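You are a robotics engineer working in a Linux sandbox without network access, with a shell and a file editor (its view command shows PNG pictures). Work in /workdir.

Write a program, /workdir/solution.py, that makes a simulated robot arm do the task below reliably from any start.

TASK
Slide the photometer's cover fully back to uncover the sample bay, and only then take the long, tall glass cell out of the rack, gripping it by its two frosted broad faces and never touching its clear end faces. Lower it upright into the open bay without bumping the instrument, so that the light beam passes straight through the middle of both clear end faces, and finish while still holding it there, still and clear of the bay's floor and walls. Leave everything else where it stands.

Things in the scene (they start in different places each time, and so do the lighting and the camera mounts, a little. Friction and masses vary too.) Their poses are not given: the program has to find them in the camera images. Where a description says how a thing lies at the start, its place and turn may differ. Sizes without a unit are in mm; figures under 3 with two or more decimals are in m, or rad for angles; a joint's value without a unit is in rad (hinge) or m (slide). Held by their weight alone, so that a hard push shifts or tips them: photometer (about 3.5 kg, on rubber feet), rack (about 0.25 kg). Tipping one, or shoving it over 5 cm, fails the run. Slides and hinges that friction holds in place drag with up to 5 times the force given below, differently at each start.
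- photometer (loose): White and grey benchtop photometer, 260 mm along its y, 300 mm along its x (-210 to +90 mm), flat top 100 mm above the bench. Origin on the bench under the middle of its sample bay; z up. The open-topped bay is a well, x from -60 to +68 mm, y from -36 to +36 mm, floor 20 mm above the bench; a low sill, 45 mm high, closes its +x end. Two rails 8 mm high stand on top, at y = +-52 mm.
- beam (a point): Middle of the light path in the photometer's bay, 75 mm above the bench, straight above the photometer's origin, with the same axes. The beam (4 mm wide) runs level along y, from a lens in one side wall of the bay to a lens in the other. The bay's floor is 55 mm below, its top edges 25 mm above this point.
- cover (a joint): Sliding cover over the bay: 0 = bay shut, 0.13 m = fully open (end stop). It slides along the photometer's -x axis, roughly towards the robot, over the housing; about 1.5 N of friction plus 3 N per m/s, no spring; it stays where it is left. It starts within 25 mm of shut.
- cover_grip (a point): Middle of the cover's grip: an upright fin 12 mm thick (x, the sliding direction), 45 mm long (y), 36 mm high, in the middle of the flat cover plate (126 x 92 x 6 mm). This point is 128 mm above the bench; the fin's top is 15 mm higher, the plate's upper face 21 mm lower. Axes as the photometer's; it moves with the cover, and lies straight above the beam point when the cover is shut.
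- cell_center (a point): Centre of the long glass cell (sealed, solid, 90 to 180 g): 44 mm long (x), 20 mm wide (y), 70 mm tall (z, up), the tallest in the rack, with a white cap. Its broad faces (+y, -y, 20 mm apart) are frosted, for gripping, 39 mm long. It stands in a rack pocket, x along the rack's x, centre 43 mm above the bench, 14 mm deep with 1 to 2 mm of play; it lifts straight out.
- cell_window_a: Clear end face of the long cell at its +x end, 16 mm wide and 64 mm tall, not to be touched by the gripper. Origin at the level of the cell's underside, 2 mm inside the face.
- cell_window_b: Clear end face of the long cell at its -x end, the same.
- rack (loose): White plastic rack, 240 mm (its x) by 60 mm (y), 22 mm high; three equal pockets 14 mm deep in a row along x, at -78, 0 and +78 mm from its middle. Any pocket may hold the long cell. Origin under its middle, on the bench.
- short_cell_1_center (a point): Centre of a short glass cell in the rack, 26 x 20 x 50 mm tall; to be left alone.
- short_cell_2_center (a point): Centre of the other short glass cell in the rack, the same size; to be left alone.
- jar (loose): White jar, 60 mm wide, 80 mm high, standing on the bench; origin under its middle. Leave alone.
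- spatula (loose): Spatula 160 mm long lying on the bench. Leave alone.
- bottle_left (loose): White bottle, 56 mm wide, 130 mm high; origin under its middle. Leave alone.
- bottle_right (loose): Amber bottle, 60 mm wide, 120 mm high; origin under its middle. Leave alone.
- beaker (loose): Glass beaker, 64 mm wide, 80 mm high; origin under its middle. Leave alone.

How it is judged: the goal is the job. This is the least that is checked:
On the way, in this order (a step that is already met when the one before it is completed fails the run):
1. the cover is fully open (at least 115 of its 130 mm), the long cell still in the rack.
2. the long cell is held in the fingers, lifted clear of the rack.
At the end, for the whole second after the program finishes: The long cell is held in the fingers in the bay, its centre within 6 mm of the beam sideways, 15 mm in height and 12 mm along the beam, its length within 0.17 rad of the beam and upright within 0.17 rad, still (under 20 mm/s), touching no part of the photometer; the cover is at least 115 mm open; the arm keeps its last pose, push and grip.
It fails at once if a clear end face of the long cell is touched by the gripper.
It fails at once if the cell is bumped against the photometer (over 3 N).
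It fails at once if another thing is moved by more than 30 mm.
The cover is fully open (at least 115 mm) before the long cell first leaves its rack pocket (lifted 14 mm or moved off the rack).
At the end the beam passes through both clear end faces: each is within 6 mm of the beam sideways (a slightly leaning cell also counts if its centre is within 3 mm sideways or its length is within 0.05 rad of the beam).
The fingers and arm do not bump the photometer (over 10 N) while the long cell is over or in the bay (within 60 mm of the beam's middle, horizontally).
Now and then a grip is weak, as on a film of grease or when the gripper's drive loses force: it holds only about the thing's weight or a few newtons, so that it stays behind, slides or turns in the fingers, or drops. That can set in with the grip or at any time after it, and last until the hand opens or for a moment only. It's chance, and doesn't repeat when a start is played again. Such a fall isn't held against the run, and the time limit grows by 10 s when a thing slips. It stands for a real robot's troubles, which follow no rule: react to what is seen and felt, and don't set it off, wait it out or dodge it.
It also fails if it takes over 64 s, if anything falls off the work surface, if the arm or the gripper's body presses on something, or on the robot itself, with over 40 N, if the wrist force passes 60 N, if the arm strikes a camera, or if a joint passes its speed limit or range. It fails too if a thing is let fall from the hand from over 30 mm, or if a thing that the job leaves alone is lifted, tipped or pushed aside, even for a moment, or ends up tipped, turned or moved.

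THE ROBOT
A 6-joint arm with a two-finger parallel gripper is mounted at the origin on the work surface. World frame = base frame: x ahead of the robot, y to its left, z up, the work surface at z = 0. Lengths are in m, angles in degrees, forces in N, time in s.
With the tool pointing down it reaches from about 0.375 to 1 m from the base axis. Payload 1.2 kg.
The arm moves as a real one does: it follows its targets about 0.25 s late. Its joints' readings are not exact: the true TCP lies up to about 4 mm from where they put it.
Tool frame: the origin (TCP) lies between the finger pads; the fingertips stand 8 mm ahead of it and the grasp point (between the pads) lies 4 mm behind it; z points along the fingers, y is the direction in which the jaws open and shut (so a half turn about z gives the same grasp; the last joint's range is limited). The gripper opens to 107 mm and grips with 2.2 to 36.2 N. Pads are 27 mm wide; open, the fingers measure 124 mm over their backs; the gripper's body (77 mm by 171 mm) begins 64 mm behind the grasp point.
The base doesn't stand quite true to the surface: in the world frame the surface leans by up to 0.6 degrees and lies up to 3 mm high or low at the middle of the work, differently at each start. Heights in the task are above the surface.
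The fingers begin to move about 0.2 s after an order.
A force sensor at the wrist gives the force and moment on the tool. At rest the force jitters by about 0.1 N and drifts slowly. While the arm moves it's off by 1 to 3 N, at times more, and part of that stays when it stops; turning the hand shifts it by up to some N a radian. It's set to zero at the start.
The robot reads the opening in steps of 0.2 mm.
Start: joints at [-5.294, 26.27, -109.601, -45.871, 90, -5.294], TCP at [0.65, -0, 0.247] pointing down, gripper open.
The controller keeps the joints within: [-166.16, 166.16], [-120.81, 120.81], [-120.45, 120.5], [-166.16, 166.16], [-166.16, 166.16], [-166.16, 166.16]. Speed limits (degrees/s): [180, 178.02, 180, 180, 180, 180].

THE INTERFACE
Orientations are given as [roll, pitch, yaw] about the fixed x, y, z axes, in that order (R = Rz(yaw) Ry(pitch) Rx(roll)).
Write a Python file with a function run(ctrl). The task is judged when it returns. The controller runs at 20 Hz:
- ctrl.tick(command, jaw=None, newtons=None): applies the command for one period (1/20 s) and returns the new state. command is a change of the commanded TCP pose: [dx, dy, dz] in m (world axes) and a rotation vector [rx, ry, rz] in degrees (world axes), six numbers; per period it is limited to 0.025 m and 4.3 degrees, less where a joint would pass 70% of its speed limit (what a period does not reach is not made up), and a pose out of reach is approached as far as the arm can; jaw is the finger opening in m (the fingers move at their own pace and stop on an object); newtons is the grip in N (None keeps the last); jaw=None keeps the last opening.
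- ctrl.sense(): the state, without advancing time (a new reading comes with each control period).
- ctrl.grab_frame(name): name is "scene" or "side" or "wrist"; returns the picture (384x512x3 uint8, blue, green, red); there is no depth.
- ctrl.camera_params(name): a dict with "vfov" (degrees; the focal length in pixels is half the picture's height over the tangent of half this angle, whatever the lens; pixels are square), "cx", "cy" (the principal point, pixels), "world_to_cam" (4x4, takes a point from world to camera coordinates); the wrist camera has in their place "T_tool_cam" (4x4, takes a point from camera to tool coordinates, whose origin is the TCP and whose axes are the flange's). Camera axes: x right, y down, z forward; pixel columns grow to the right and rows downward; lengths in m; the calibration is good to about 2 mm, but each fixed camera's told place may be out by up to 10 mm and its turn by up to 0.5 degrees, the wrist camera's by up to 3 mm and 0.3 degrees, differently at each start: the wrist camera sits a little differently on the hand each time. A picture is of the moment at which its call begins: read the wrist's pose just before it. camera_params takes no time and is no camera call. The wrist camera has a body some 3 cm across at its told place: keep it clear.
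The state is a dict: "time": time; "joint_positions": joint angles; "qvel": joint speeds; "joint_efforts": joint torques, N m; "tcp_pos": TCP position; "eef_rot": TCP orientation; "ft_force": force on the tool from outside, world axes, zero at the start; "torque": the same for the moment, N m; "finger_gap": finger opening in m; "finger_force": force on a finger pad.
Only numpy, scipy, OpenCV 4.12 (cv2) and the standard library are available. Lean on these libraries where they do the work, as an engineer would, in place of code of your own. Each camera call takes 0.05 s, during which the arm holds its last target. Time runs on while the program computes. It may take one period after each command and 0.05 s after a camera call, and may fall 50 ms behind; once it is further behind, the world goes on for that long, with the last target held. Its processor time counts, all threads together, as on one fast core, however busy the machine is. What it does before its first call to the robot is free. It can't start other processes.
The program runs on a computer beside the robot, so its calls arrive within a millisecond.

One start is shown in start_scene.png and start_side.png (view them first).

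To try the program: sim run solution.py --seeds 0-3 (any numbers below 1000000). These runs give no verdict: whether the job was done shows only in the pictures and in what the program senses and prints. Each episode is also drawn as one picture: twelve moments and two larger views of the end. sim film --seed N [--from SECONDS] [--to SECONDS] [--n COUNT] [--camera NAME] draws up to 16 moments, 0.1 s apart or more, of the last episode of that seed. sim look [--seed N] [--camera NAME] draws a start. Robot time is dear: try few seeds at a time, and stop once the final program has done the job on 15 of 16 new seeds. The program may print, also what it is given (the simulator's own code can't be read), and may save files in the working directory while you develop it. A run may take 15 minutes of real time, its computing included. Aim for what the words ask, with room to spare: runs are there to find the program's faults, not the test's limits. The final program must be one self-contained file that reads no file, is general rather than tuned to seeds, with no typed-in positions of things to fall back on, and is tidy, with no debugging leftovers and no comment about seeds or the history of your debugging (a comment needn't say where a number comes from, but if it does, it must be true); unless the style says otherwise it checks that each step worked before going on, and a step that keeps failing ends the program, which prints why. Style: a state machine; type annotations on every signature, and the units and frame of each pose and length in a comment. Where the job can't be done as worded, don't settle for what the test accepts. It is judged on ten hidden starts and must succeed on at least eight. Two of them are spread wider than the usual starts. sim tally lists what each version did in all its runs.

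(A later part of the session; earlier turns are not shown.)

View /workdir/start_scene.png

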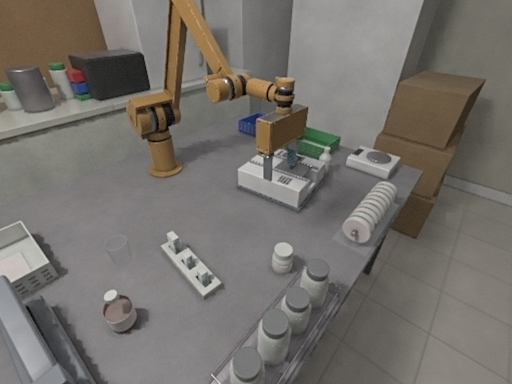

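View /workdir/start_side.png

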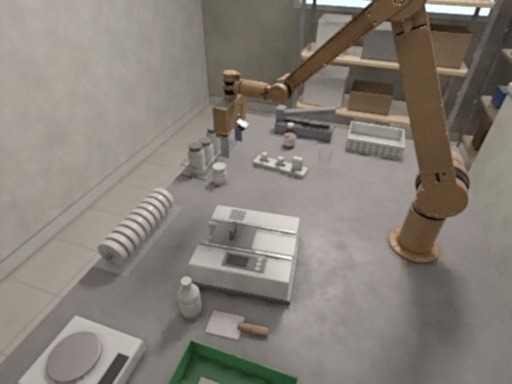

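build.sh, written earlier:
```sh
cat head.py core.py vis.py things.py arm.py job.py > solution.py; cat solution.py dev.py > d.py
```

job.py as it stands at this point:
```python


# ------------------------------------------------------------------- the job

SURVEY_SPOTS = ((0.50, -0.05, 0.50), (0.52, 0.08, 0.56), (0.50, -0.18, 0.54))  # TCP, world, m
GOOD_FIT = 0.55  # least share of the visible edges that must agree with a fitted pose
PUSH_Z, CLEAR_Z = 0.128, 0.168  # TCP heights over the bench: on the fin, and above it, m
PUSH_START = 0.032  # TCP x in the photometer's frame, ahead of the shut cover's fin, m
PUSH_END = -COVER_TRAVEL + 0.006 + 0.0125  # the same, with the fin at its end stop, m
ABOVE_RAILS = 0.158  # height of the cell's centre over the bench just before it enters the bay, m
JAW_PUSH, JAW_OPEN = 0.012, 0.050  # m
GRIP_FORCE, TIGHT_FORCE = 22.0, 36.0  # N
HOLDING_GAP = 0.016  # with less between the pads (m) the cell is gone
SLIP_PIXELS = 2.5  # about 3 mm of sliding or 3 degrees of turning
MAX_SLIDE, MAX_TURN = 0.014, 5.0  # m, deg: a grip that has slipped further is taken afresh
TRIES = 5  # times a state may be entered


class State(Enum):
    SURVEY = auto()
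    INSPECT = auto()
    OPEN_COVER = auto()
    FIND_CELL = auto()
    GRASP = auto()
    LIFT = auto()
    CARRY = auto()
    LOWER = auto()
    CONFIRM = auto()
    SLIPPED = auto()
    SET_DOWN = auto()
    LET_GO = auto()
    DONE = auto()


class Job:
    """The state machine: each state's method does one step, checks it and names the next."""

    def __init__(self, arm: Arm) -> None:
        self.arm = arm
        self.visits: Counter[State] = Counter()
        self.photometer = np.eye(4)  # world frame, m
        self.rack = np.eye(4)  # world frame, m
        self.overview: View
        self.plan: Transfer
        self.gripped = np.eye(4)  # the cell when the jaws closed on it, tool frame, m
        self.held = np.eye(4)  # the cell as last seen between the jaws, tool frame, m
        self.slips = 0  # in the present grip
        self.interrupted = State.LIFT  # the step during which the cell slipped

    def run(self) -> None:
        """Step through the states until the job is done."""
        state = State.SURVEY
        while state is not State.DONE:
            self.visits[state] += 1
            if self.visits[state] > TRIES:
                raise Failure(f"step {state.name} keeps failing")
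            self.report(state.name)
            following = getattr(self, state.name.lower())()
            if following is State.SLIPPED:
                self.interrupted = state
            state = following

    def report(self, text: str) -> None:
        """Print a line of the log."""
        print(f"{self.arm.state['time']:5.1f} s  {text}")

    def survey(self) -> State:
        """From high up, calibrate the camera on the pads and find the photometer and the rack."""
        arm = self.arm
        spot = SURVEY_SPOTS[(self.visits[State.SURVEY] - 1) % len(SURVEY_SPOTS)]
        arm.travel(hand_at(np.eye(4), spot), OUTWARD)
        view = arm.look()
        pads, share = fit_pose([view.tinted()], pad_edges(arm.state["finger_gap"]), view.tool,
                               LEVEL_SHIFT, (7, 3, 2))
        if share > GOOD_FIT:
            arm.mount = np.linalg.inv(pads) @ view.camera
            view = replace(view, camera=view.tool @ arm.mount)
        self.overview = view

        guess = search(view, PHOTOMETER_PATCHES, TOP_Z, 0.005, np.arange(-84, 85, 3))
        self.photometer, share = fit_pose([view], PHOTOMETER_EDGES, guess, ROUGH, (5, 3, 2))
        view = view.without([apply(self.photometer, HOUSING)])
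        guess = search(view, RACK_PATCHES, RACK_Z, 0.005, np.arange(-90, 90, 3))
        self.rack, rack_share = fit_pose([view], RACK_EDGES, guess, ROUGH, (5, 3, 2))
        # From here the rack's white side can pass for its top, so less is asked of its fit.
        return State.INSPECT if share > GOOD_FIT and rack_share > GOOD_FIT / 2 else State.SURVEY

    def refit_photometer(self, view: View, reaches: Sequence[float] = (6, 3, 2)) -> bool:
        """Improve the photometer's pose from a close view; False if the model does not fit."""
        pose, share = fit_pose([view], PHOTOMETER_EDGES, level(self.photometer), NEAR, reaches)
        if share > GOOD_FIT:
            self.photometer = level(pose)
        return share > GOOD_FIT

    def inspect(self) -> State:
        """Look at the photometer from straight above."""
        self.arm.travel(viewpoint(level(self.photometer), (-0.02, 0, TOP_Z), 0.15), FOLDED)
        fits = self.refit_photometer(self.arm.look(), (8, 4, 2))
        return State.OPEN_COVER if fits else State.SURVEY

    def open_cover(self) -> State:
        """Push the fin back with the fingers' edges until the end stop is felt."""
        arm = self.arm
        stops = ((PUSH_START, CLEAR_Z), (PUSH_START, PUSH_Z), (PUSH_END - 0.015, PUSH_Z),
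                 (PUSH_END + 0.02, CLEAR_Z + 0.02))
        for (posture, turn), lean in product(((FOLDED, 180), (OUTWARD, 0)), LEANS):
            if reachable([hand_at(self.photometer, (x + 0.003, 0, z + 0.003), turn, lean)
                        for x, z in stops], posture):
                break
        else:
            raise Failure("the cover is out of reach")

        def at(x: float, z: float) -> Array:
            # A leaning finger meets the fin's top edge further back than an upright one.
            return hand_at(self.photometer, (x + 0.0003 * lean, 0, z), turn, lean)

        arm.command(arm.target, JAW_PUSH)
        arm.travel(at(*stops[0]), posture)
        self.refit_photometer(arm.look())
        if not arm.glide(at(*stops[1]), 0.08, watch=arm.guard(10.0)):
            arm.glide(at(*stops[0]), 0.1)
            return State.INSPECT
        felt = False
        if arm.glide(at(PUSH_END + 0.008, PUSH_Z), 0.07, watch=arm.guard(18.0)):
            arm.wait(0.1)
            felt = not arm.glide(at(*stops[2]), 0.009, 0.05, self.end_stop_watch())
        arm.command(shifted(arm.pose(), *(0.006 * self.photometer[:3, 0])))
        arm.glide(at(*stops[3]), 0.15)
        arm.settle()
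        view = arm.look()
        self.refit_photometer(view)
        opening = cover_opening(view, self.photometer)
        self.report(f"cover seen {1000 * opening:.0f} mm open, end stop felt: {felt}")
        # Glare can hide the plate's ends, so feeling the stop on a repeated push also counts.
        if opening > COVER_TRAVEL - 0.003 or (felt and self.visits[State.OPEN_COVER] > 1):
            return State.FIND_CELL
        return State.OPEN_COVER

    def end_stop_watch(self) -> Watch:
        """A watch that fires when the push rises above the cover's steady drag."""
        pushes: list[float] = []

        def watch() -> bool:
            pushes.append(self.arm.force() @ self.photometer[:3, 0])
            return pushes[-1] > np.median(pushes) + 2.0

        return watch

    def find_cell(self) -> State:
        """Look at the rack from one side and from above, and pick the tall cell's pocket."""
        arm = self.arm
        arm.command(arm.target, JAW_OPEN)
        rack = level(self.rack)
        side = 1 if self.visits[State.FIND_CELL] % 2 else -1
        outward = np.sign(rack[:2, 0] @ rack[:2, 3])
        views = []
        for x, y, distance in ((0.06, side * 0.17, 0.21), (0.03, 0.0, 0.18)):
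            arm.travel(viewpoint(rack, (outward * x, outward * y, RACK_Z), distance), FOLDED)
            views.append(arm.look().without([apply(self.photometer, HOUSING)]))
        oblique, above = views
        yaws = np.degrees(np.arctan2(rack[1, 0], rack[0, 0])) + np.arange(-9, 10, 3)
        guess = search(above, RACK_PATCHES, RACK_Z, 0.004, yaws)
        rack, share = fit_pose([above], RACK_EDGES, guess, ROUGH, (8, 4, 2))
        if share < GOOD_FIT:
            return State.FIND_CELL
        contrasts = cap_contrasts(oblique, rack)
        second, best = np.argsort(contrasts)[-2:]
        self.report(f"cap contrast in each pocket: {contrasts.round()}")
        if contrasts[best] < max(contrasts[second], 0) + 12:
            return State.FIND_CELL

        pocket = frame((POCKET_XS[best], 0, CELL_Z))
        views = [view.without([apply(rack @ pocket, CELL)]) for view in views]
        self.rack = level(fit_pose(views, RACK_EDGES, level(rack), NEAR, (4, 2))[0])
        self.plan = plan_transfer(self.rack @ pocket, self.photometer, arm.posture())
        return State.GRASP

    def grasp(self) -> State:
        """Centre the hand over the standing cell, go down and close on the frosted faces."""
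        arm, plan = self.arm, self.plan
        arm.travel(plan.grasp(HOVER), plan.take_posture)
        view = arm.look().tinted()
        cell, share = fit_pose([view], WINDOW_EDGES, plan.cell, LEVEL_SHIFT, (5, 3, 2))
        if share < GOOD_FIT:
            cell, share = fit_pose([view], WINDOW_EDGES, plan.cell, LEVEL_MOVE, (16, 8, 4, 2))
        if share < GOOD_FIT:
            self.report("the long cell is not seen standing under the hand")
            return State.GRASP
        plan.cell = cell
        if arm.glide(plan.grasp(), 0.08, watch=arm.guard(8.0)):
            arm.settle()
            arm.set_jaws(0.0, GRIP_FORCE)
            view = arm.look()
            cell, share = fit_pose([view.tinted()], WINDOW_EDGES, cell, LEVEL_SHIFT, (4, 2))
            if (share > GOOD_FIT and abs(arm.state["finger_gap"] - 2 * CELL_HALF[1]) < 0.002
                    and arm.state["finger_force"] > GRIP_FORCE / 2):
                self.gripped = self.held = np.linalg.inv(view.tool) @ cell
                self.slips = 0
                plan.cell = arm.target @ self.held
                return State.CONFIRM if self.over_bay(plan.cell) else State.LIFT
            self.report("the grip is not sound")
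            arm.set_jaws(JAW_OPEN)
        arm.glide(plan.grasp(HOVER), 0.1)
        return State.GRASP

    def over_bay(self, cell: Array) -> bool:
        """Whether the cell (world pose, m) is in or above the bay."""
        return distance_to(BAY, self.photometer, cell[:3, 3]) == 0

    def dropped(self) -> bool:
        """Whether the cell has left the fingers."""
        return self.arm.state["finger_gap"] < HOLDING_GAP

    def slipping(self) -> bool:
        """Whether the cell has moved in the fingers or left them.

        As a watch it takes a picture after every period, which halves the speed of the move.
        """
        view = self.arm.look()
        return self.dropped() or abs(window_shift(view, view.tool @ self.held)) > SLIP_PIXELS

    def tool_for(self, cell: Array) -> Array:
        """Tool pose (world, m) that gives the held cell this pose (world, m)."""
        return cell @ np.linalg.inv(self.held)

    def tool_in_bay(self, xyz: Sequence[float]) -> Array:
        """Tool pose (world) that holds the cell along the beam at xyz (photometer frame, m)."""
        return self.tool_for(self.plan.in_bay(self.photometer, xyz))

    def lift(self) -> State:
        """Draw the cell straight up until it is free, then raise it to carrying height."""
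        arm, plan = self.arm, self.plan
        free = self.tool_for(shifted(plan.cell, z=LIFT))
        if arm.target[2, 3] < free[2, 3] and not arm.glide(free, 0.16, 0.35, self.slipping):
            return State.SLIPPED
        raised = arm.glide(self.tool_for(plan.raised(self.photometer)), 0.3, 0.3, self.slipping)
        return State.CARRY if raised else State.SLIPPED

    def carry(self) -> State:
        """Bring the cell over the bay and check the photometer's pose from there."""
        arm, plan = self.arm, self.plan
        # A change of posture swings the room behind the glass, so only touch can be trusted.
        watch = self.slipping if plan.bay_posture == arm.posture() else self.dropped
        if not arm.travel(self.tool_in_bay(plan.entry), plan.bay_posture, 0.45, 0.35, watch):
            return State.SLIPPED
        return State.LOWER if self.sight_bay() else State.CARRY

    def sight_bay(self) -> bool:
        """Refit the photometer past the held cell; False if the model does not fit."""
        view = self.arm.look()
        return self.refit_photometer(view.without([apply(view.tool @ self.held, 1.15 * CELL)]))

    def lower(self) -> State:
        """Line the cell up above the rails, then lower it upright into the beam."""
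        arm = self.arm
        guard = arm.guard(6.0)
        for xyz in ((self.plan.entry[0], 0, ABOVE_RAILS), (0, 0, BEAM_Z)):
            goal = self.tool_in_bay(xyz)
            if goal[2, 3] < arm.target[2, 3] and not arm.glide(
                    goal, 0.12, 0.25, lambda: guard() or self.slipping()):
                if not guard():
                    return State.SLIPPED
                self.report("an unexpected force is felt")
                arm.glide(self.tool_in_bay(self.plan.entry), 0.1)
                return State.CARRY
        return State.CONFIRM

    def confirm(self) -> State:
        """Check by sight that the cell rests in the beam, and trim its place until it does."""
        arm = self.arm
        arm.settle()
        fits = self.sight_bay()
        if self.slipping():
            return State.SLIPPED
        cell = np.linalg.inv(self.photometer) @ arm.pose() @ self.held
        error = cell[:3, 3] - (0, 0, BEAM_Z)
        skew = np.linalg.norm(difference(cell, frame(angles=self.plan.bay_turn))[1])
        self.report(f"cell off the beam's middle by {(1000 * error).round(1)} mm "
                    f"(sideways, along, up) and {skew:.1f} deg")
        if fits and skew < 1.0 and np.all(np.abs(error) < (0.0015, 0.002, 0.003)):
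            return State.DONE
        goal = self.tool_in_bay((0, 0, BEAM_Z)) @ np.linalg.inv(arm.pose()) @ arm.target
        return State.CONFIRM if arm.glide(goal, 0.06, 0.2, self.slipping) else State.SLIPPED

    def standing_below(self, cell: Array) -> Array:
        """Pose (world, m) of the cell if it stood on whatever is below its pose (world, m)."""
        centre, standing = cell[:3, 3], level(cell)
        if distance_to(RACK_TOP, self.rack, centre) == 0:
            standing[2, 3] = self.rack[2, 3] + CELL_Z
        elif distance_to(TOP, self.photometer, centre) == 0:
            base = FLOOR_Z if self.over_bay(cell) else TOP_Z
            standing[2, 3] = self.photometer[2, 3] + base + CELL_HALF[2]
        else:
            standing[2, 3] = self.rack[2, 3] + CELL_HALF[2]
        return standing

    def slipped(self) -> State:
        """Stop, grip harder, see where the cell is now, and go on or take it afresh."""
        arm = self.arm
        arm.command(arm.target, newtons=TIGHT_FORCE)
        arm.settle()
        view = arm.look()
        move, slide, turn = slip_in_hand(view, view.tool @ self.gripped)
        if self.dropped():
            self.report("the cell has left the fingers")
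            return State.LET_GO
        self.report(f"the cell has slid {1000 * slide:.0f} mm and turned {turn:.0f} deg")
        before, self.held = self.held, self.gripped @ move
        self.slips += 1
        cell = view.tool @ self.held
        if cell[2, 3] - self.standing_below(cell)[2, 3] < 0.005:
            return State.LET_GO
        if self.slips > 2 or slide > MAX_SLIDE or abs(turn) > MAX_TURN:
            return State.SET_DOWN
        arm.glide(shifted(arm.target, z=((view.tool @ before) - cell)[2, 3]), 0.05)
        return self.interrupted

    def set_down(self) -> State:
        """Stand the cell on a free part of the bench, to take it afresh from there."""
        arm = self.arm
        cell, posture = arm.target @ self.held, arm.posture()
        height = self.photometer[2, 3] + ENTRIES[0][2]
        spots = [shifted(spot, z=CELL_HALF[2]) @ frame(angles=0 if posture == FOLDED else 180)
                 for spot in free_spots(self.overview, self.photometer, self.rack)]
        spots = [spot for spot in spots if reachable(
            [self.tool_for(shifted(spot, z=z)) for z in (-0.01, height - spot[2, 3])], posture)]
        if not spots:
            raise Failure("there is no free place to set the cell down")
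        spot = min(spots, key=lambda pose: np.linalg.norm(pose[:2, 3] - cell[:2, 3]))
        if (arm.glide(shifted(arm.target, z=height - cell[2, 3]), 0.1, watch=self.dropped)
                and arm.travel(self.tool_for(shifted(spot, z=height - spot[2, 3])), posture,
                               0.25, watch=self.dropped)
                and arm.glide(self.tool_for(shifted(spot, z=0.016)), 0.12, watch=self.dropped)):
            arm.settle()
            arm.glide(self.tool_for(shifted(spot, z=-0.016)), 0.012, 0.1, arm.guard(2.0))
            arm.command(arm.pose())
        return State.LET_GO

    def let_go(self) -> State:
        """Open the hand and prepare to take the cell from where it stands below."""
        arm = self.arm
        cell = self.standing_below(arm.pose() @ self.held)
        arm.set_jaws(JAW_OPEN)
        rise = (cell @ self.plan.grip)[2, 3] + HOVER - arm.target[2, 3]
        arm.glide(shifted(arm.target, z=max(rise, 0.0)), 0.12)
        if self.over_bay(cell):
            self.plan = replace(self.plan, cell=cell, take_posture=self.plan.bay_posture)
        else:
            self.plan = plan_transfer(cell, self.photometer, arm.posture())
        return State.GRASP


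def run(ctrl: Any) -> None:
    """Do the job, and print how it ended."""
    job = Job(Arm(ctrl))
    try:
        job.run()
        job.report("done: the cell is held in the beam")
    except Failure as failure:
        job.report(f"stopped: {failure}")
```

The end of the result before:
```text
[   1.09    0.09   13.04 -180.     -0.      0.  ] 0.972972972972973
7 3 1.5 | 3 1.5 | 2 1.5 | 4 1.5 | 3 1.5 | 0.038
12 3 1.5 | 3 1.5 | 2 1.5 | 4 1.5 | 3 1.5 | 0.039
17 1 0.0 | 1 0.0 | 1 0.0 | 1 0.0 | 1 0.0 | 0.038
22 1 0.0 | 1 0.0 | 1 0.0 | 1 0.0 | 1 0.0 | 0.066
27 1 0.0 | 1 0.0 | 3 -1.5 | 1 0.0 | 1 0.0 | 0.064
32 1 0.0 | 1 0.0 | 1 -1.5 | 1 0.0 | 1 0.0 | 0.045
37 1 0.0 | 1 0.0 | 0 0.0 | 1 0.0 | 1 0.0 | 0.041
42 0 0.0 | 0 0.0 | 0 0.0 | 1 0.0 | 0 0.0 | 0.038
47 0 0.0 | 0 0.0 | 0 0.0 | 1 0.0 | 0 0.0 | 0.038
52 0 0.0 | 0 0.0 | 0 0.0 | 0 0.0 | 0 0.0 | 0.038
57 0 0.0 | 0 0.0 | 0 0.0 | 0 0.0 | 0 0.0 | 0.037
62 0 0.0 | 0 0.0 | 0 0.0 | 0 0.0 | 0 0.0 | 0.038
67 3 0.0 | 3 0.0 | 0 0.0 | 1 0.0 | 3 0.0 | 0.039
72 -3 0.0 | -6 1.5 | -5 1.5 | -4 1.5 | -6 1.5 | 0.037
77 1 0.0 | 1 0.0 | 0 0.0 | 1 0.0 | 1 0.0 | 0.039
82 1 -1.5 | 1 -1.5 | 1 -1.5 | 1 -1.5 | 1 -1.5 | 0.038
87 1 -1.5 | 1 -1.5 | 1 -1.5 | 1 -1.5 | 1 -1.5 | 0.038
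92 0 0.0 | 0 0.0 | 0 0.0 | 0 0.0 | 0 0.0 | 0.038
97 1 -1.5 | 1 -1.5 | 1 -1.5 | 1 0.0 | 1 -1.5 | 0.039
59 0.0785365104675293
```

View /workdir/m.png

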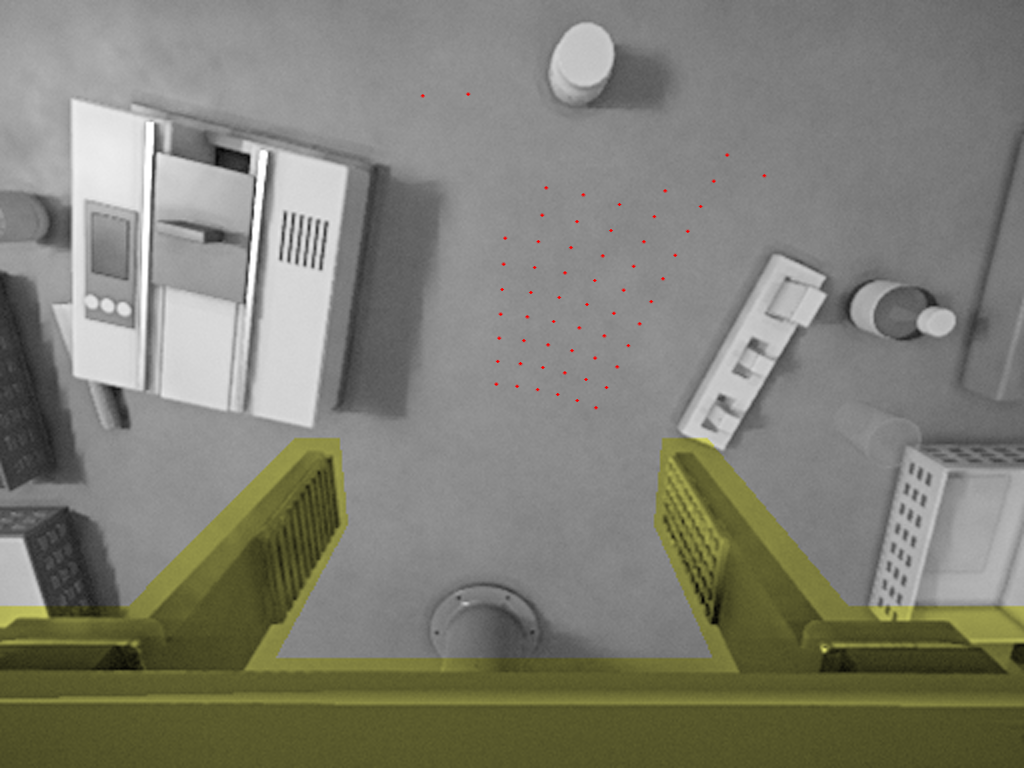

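```bash
cd /workdir; python3 - <<'E'
s=open('job.py').read()
s=s.replace('''        if self.slips > 2 or slide > MAX_SLIDE or abs(turn) > MAX_TURN:
            return State.SET_DOWN
''','''        over_start = np.linalg.norm((arm.target @ self.gripped - self.plan.cell)[:2, 3]) < 0.0005
        if over_start and abs(turn) < MAX_TURN and not self.over_bay(cell):
            return State.PUT_BACK
        if self.slips > 2 or slide > MAX_SLIDE or abs(turn) > MAX_TURN:
            return State.SET_DOWN
''')
s=s.replace("    SET_DOWN = auto()\n","    PUT_BACK = auto()\n    SET_DOWN = auto()\n")
s=s.replace('''    def set_down(self)''','''    def touch_down(self, standing: Array) -> bool:
        """Lower the cell straight down onto its standing pose (world, m); True if it got there."""
        arm = self.arm

        def above(rise: float) -> Array:
            return shifted(arm.target, z=rise + (standing - arm.target @ self.held)[2, 3])

        if above(0.02)[2, 3] < arm.target[2, 3]:
            arm.glide(above(0.02), 0.12)
            arm.settle()
        arm.glide(above(-0.014), 0.014, 0.1, arm.guard(2.5))
        arm.command(arm.pose())
        return self.dropped() or (arm.pose() @ self.held - standing)[2, 3] < 0.008

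    def put_back(self) -> State:
        """Return the cell to where it has just been lifted from, to take it afresh."""
        return State.LET_GO if self.touch_down(self.plan.cell) else State.SET_DOWN

    def set_down(self)''')
a=s.index("        if (arm.glide(shifted(arm.target, z=height - cell");b=s.index("    def let_go")
s=s[:a]+'''        if (arm.glide(shifted(arm.target, z=height - cell[2, 3]), 0.1, watch=self.dropped)
                and arm.travel(self.tool_for(shifted(spot, z=height - spot[2, 3])), posture,
                               0.25, watch=self.dropped)
                and not self.touch_down(spot)):
            return State.SET_DOWN
        return State.LET_GO

'''+s[b:]
s=s.replace('''        arm.travel(plan.grasp(HOVER), plan.take_posture)
''','''        if not arm.travel(plan.grasp(HOVER), plan.take_posture, watch=arm.guard(15.0)):
            raise Failure("something is in the way above the cell")
''')
open('job.py','w').write(s)
E
sh build.sh; rm data/r*; sim run d.py --seeds 1,5,6,7,8 | grep -v "^seed.*drawn"
```

```text
seed 1: ran (33.54 s, 0.19 s of it while the program computed)
  peaks (forces smoothed over 0.04 s; joint_speed as a share of its limit): {'wrist_N': 11.12, 'joint_speed': 0.27}
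  printed:
      0.0 s  SURVEY
            fit 80 [500.  -48.8 499.9   0. ] d [-0.5 -1.2 -0. ] 0.79
            fit 348 [676.6 144.8  -5.1  16. ] d [ 3.7 -0.2 -5.1] 0.97
            fit 150 [ 408.8 -174.     3.4    9.4] d [ 0.5 -4.4  3.4] 1.0
      2.0 s  INSPECT
            fit 348 [680.8 142.6  -5.9  16.1] d [ 3.4 -3.3 -0.7] 0.96
      8.2 s  OPEN_COVER
            fit 348 [680.5 142.   -5.3  16.2] d [-0.4 -0.4  0.5] 0.87
            fit 348 [680.3 143.4  -4.7  16.2] d [0.1 1.4 0.7] 0.94
     15.9 s  cover seen 130 mm open, end stop felt: True
     15.9 s  FIND_CELL
            fit 150 [ 407.2 -175.1   -1.5    9.3] d [ 2.5 -1.2 -1.5] 1.0
     19.5 s  cap contrast in each pocket: [ -8.  61. -12.]
            fit 150 [ 407.7 -175.    -0.1    9.4] d [0.5 0.  1.4] 0.89
            plan r 0.444 0.695 lean 0.0 -1 -1 -90 (-0.022, 0.0, 0.165)
     19.5 s  GRASP
            fit 37 [ 406.8 -173.9   42.9 -170.6] d [ 0.7 -1.2  0. ] 0.76
            fit 37 [ 406.7 -174.1   42.9 -170.6] d [0.2 0.2 0. ] 0.73
     23.2 s  LIFT
     25.5 s  CARRY
            fit 348 [679.3 144.5  -5.4  16.5] d [-0.6  1.3 -0.7] 0.76
     29.2 s  LOWER
     31.8 s  CONFIRM
            fit 348 [679.4 143.7  -5.2  16.1] d [-0.1 -0.7  0.1] 0.81
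     32.2 s  cell off the beam's middle by [0.1 0.7 0.4] mm (sideways, along, up) and 0.4 deg
     32.2 s  done: the cell is held in the beam
    data 372419 shift -1.4 -0.1 [-0.3, -0.8, -0.8, -0.6, -0.8, -1.0]
seed 5: ran (35.71 s, 0.31 s of it while the program computed)
  peaks (forces smoothed over 0.04 s; joint_speed as a share of its limit): {'wrist_N': 11.1, 'joint_speed': 0.28}
  printed:
      0.0 s  SURVEY
            fit 80 [503.6 -51.6 500.1   0. ] d [3.  1.6 0. ] 0.8
            fit 348 [600.9 309.1  -4.3  -6.9] d [-1.1  2.1 -4.3] 0.93
            fit 150 [ 557.  -279.8   -5.2    4. ] d [ 1.5 -0.3 -5.2] 0.66
      2.0 s  INSPECT
            fit 348 [604.8 307.7  -4.8  -6.9] d [ 4.  -0.9 -0.5] 0.96
      8.7 s  OPEN_COVER
            fit 348 [604.7 306.8  -4.7  -6.9] d [ 0.  -0.9  0.1] 0.79
            fit 348 [605.1 307.8  -3.9  -6.9] d [0.3 1.  0.8] 0.96
     16.4 s  cover seen 130 mm open, end stop felt: True
     16.4 s  FIND_CELL
            fit 150 [ 557.  -287.    -8.3    3.9] d [-0.  -1.3 -8.3] 1.0
     20.5 s  cap contrast in each pocket: [-11.  86. -17.]
            fit 150 [ 557.3 -287.    -8.2    4. ] d [ 0.3 -0.   0.1] 1.0
            plan r 0.627 0.679 lean 0.0 -1 -1 -90 (0.0, 0.0, 0.165)
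     20.5 s  GRASP
            fit 37 [ 556.2 -286.7   34.8 -176. ] d [ 1.1 -0.4  0. ] 0.76
            fit 37 [ 556.3 -286.9   34.8 -176. ] d [-0.1  0.2 -0. ] 0.89
     23.9 s  LIFT
     26.3 s  CARRY
     29.1 s  SLIPPED
     29.7 s  the cell has slid 0 mm and turned 0 deg
     30.2 s  CARRY
            fit 348 [603.1 308.7  -4.4  -6.5] d [-2.1  0.7 -0.6] 0.74
     31.6 s  LOWER
     34.0 s  CONFIRM
            fit 348 [603.6 308.7  -4.4  -6.8] d [ 0.5 -0.   0. ] 0.85
     34.4 s  cell off the beam's middle by [-0.5  0.1  0.4] mm (sideways, along, up) and 0.3 deg
     34.4 s  done: the cell is held in the beam
    data 375058 shift -1.2 inf [-0.6, -0.1, -0.3, -0.4, -0.5, -0.7]
seed 6: ran (33.77 s, 0.37 s of it while the program computed)
  peaks (forces smoothed over 0.04 s; joint_speed as a share of its limit): {'wrist_N': 6.68, 'joint_speed': 0.27}
  printed:
      0.0 s  SURVEY
            fit 80 [501.2 -51.8 500.3   0. ] d [ 0.7  1.8 -0. ] 0.68
            fit 348 [490.  208.4   2.3  -3.5] d [0.4 0.9 2.3] 0.96
            fit 150 [ 476.1 -165.7    2.8   -4.9] d [2.3 1.4 2.8] 1.0
      2.0 s  INSPECT
            fit 348 [494.  207.1   0.7  -3.6] d [ 4.  -1.1 -1.6] 0.88
      8.4 s  OPEN_COVER
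            fit 348 [493.3 207.    1.3  -3.5] d [-0.6 -0.1  0.6] 0.88
            fit 348 [494.  208.    2.   -3.5] d [0.6 1.1 0.7] 0.89
     15.7 s  cover seen 130 mm open, end stop felt: True
     15.7 s  FIND_CELL
            fit 150 [ 476.3 -167.3    1.2   -5. ] d [3.2 0.6 1.2] 0.96
     19.4 s  cap contrast in each pocket: [-6. -3. 54.]
            fit 150 [ 476.8 -167.3    2.6   -4.9] d [0.5 0.  1.4] 0.92
            plan r 0.581 0.536 lean 0.0 -1 -1 -90 (0.0, 0.0, 0.195)
     19.4 s  GRASP
            fit 37 [ 553.1 -173.9   45.6  175.1] d [1.4 0.  0. ] 0.92
            fit 37 [ 552.9 -174.3   45.6  175.1] d [ 0.2  0.4 -0. ] 0.97
     23.0 s  LIFT
     25.6 s  CARRY
            fit 348 [493.4 209.1   1.7  -3.4] d [-0.6  1.  -0.3] 0.85
     29.1 s  LOWER
     32.0 s  CONFIRM
            fit 348 [493.3 208.7   1.5  -3.7] d [-0.1 -0.5 -0.2] 0.81
     32.4 s  cell off the beam's middle by [0.2 0.5 0.7] mm (sideways, along, up) and 0.2 deg
     32.4 s  done: the cell is held in the beam
    data 369978 shift -1.3 0.3 [-0.6, -1.0, -0.8, -0.8, -0.9, -1.1]
seed 7: ran (40.51 s, 0.41 s of it while the program computed)
  peaks (forces smoothed over 0.04 s; joint_speed as a share of its limit): {'wrist_N': 11.25, 'joint_speed': 0.34}
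  printed:
      0.0 s  SURVEY
            fit 80 [500.3 -49.7 499.9   0. ] d [-0.3 -0.4 -0. ] 0.95
            fit 348 [637.9 106.5  -1.8  -8.6] d [-0.5 -2.3 -1.8] 0.94
            fit 150 [ 492.9 -122.6   -0.7   16.6] d [-2.9 -1.8 -0.7] 1.0
      2.0 s  INSPECT
            fit 348 [641.7 105.9  -2.2  -8.8] d [ 3.9 -0.  -0.4] 0.87
      7.3 s  OPEN_COVER
            fit 348 [640.7 105.4  -1.3  -8.5] d [-0.9 -0.6  0.9] 0.88
            fit 348 [640.8 106.7  -0.7  -8.5] d [-0.1  1.3  0.5] 0.89
     15.0 s  cover seen 132 mm open, end stop felt: True
     15.0 s  FIND_CELL
            fit 150 [ 492.6 -121.6   -2.5   16.6] d [-4.4  1.4 -2.5] 1.0
     18.4 s  cap contrast in each pocket: [-4. 55. -4.]
            fit 150 [ 492.9 -121.5   -2.1   16.6] d [ 0.3 -0.   0.3] 0.95
            plan r 0.508 0.65 lean 0.0 -1 -1 -90 (0.0, 0.0, 0.195)
     18.4 s  GRASP
            fit 37 [ 490.7 -121.7   40.9 -163.4] d [ 2.1 -0.4  0. ] 0.89
            fit 37 [ 491.2 -121.9   40.9 -163.4] d [-0.4  0.3  0. ] 0.68
     21.9 s  LIFT
     23.1 s  SLIPPED
     23.6 s  the cell has slid -4 mm and turned 0 deg
     23.6 s  PUT_BACK
     26.3 s  LET_GO
            plan r 0.506 0.65 lean 0.0 -1 -1 -90 (0.0, 0.0, 0.195)
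     27.8 s  GRASP
            fit 37 [ 491.  -121.8   40.9 -163.4] d [ 0.1 -0.1  0. ] 0.84
            fit 37 [ 491.6 -122.    40.9 -163.4] d [-0.5  0.3  0. ] 0.59
     30.3 s  LIFT
     32.9 s  CARRY
            fit 348 [640.6 106.2  -0.6  -8.4] d [-0.2 -0.6  0.1] 0.84
     35.8 s  LOWER
     38.7 s  CONFIRM
            fit 348 [639.9 105.5  -1.4  -8.7] d [-0.6 -0.8 -0.8] 0.9
     39.1 s  cell off the beam's middle by [0.9 1.  1.6] mm (sideways, along, up) and 0.3 deg
     39.1 s  done: the cell is held in the beam
    data 371863 shift -0.6 3.8 [1.3, 1.0, 1.0, 1.0, 0.7, 0.6]
seed 8: ran (35.53 s, 0.17 s of it while the program computed)
  peaks (forces smoothed over 0.04 s; joint_speed as a share of its limit): {'wrist_N': 9.1, 'joint_speed': 0.28}
  printed:
      0.0 s  SURVEY
            fit 80 [500.3 -49.6 499.7   0. ] d [-0.3 -0.4 -0. ] 0.89
            fit 348 [599.7 234.7  -4.8  10.4] d [ 2.9  5.2 -4.8] 0.89
            fit 150 [ 175.6 -504.3    0.5    0.4] d [-21.6  -4.3   0.5] 0.4
      2.0 s  INSPECT
            fit 348 [602.1 236.   -5.   10.5] d [ 2.6  0.8 -0.2] 0.9
      8.3 s  OPEN_COVER
            fit 348 [601.5 235.7  -4.5  10.5] d [-0.7 -0.2  0.5] 0.88
            fit 348 [601.5 236.5  -3.9  10.5] d [0.1 0.8 0.6] 0.89
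     15.8 s  cover seen 130 mm open, end stop felt: True
     15.8 s  FIND_CELL
            fit 150 [ 173.5 -604.7    0.     0.5] d [-3.  -0.2  0. ] 0.53
     20.9 s  FIND_CELL
            fit 150 [ 173.6 -604.6    0.     0.5] d [-2.6  0.5  0. ] 0.53
     24.1 s  FIND_CELL
            fit 150 [ 173.4 -604.6    0.     0.5] d [-3.  -0.1  0. ] 0.53
     27.5 s  FIND_CELL
            fit 150 [ 173.7 -604.6    0.     0.5] d [-2.5  0.5  0. ] 0.53
     30.8 s  FIND_CELL
            fit 150 [ 173.4 -604.7    0.     0.5] d [-3.1 -0.2  0. ] 0.53
     34.2 s  stopped: step FIND_CELL keeps failing
    data 339636 shift 0 0 []
5 run
```

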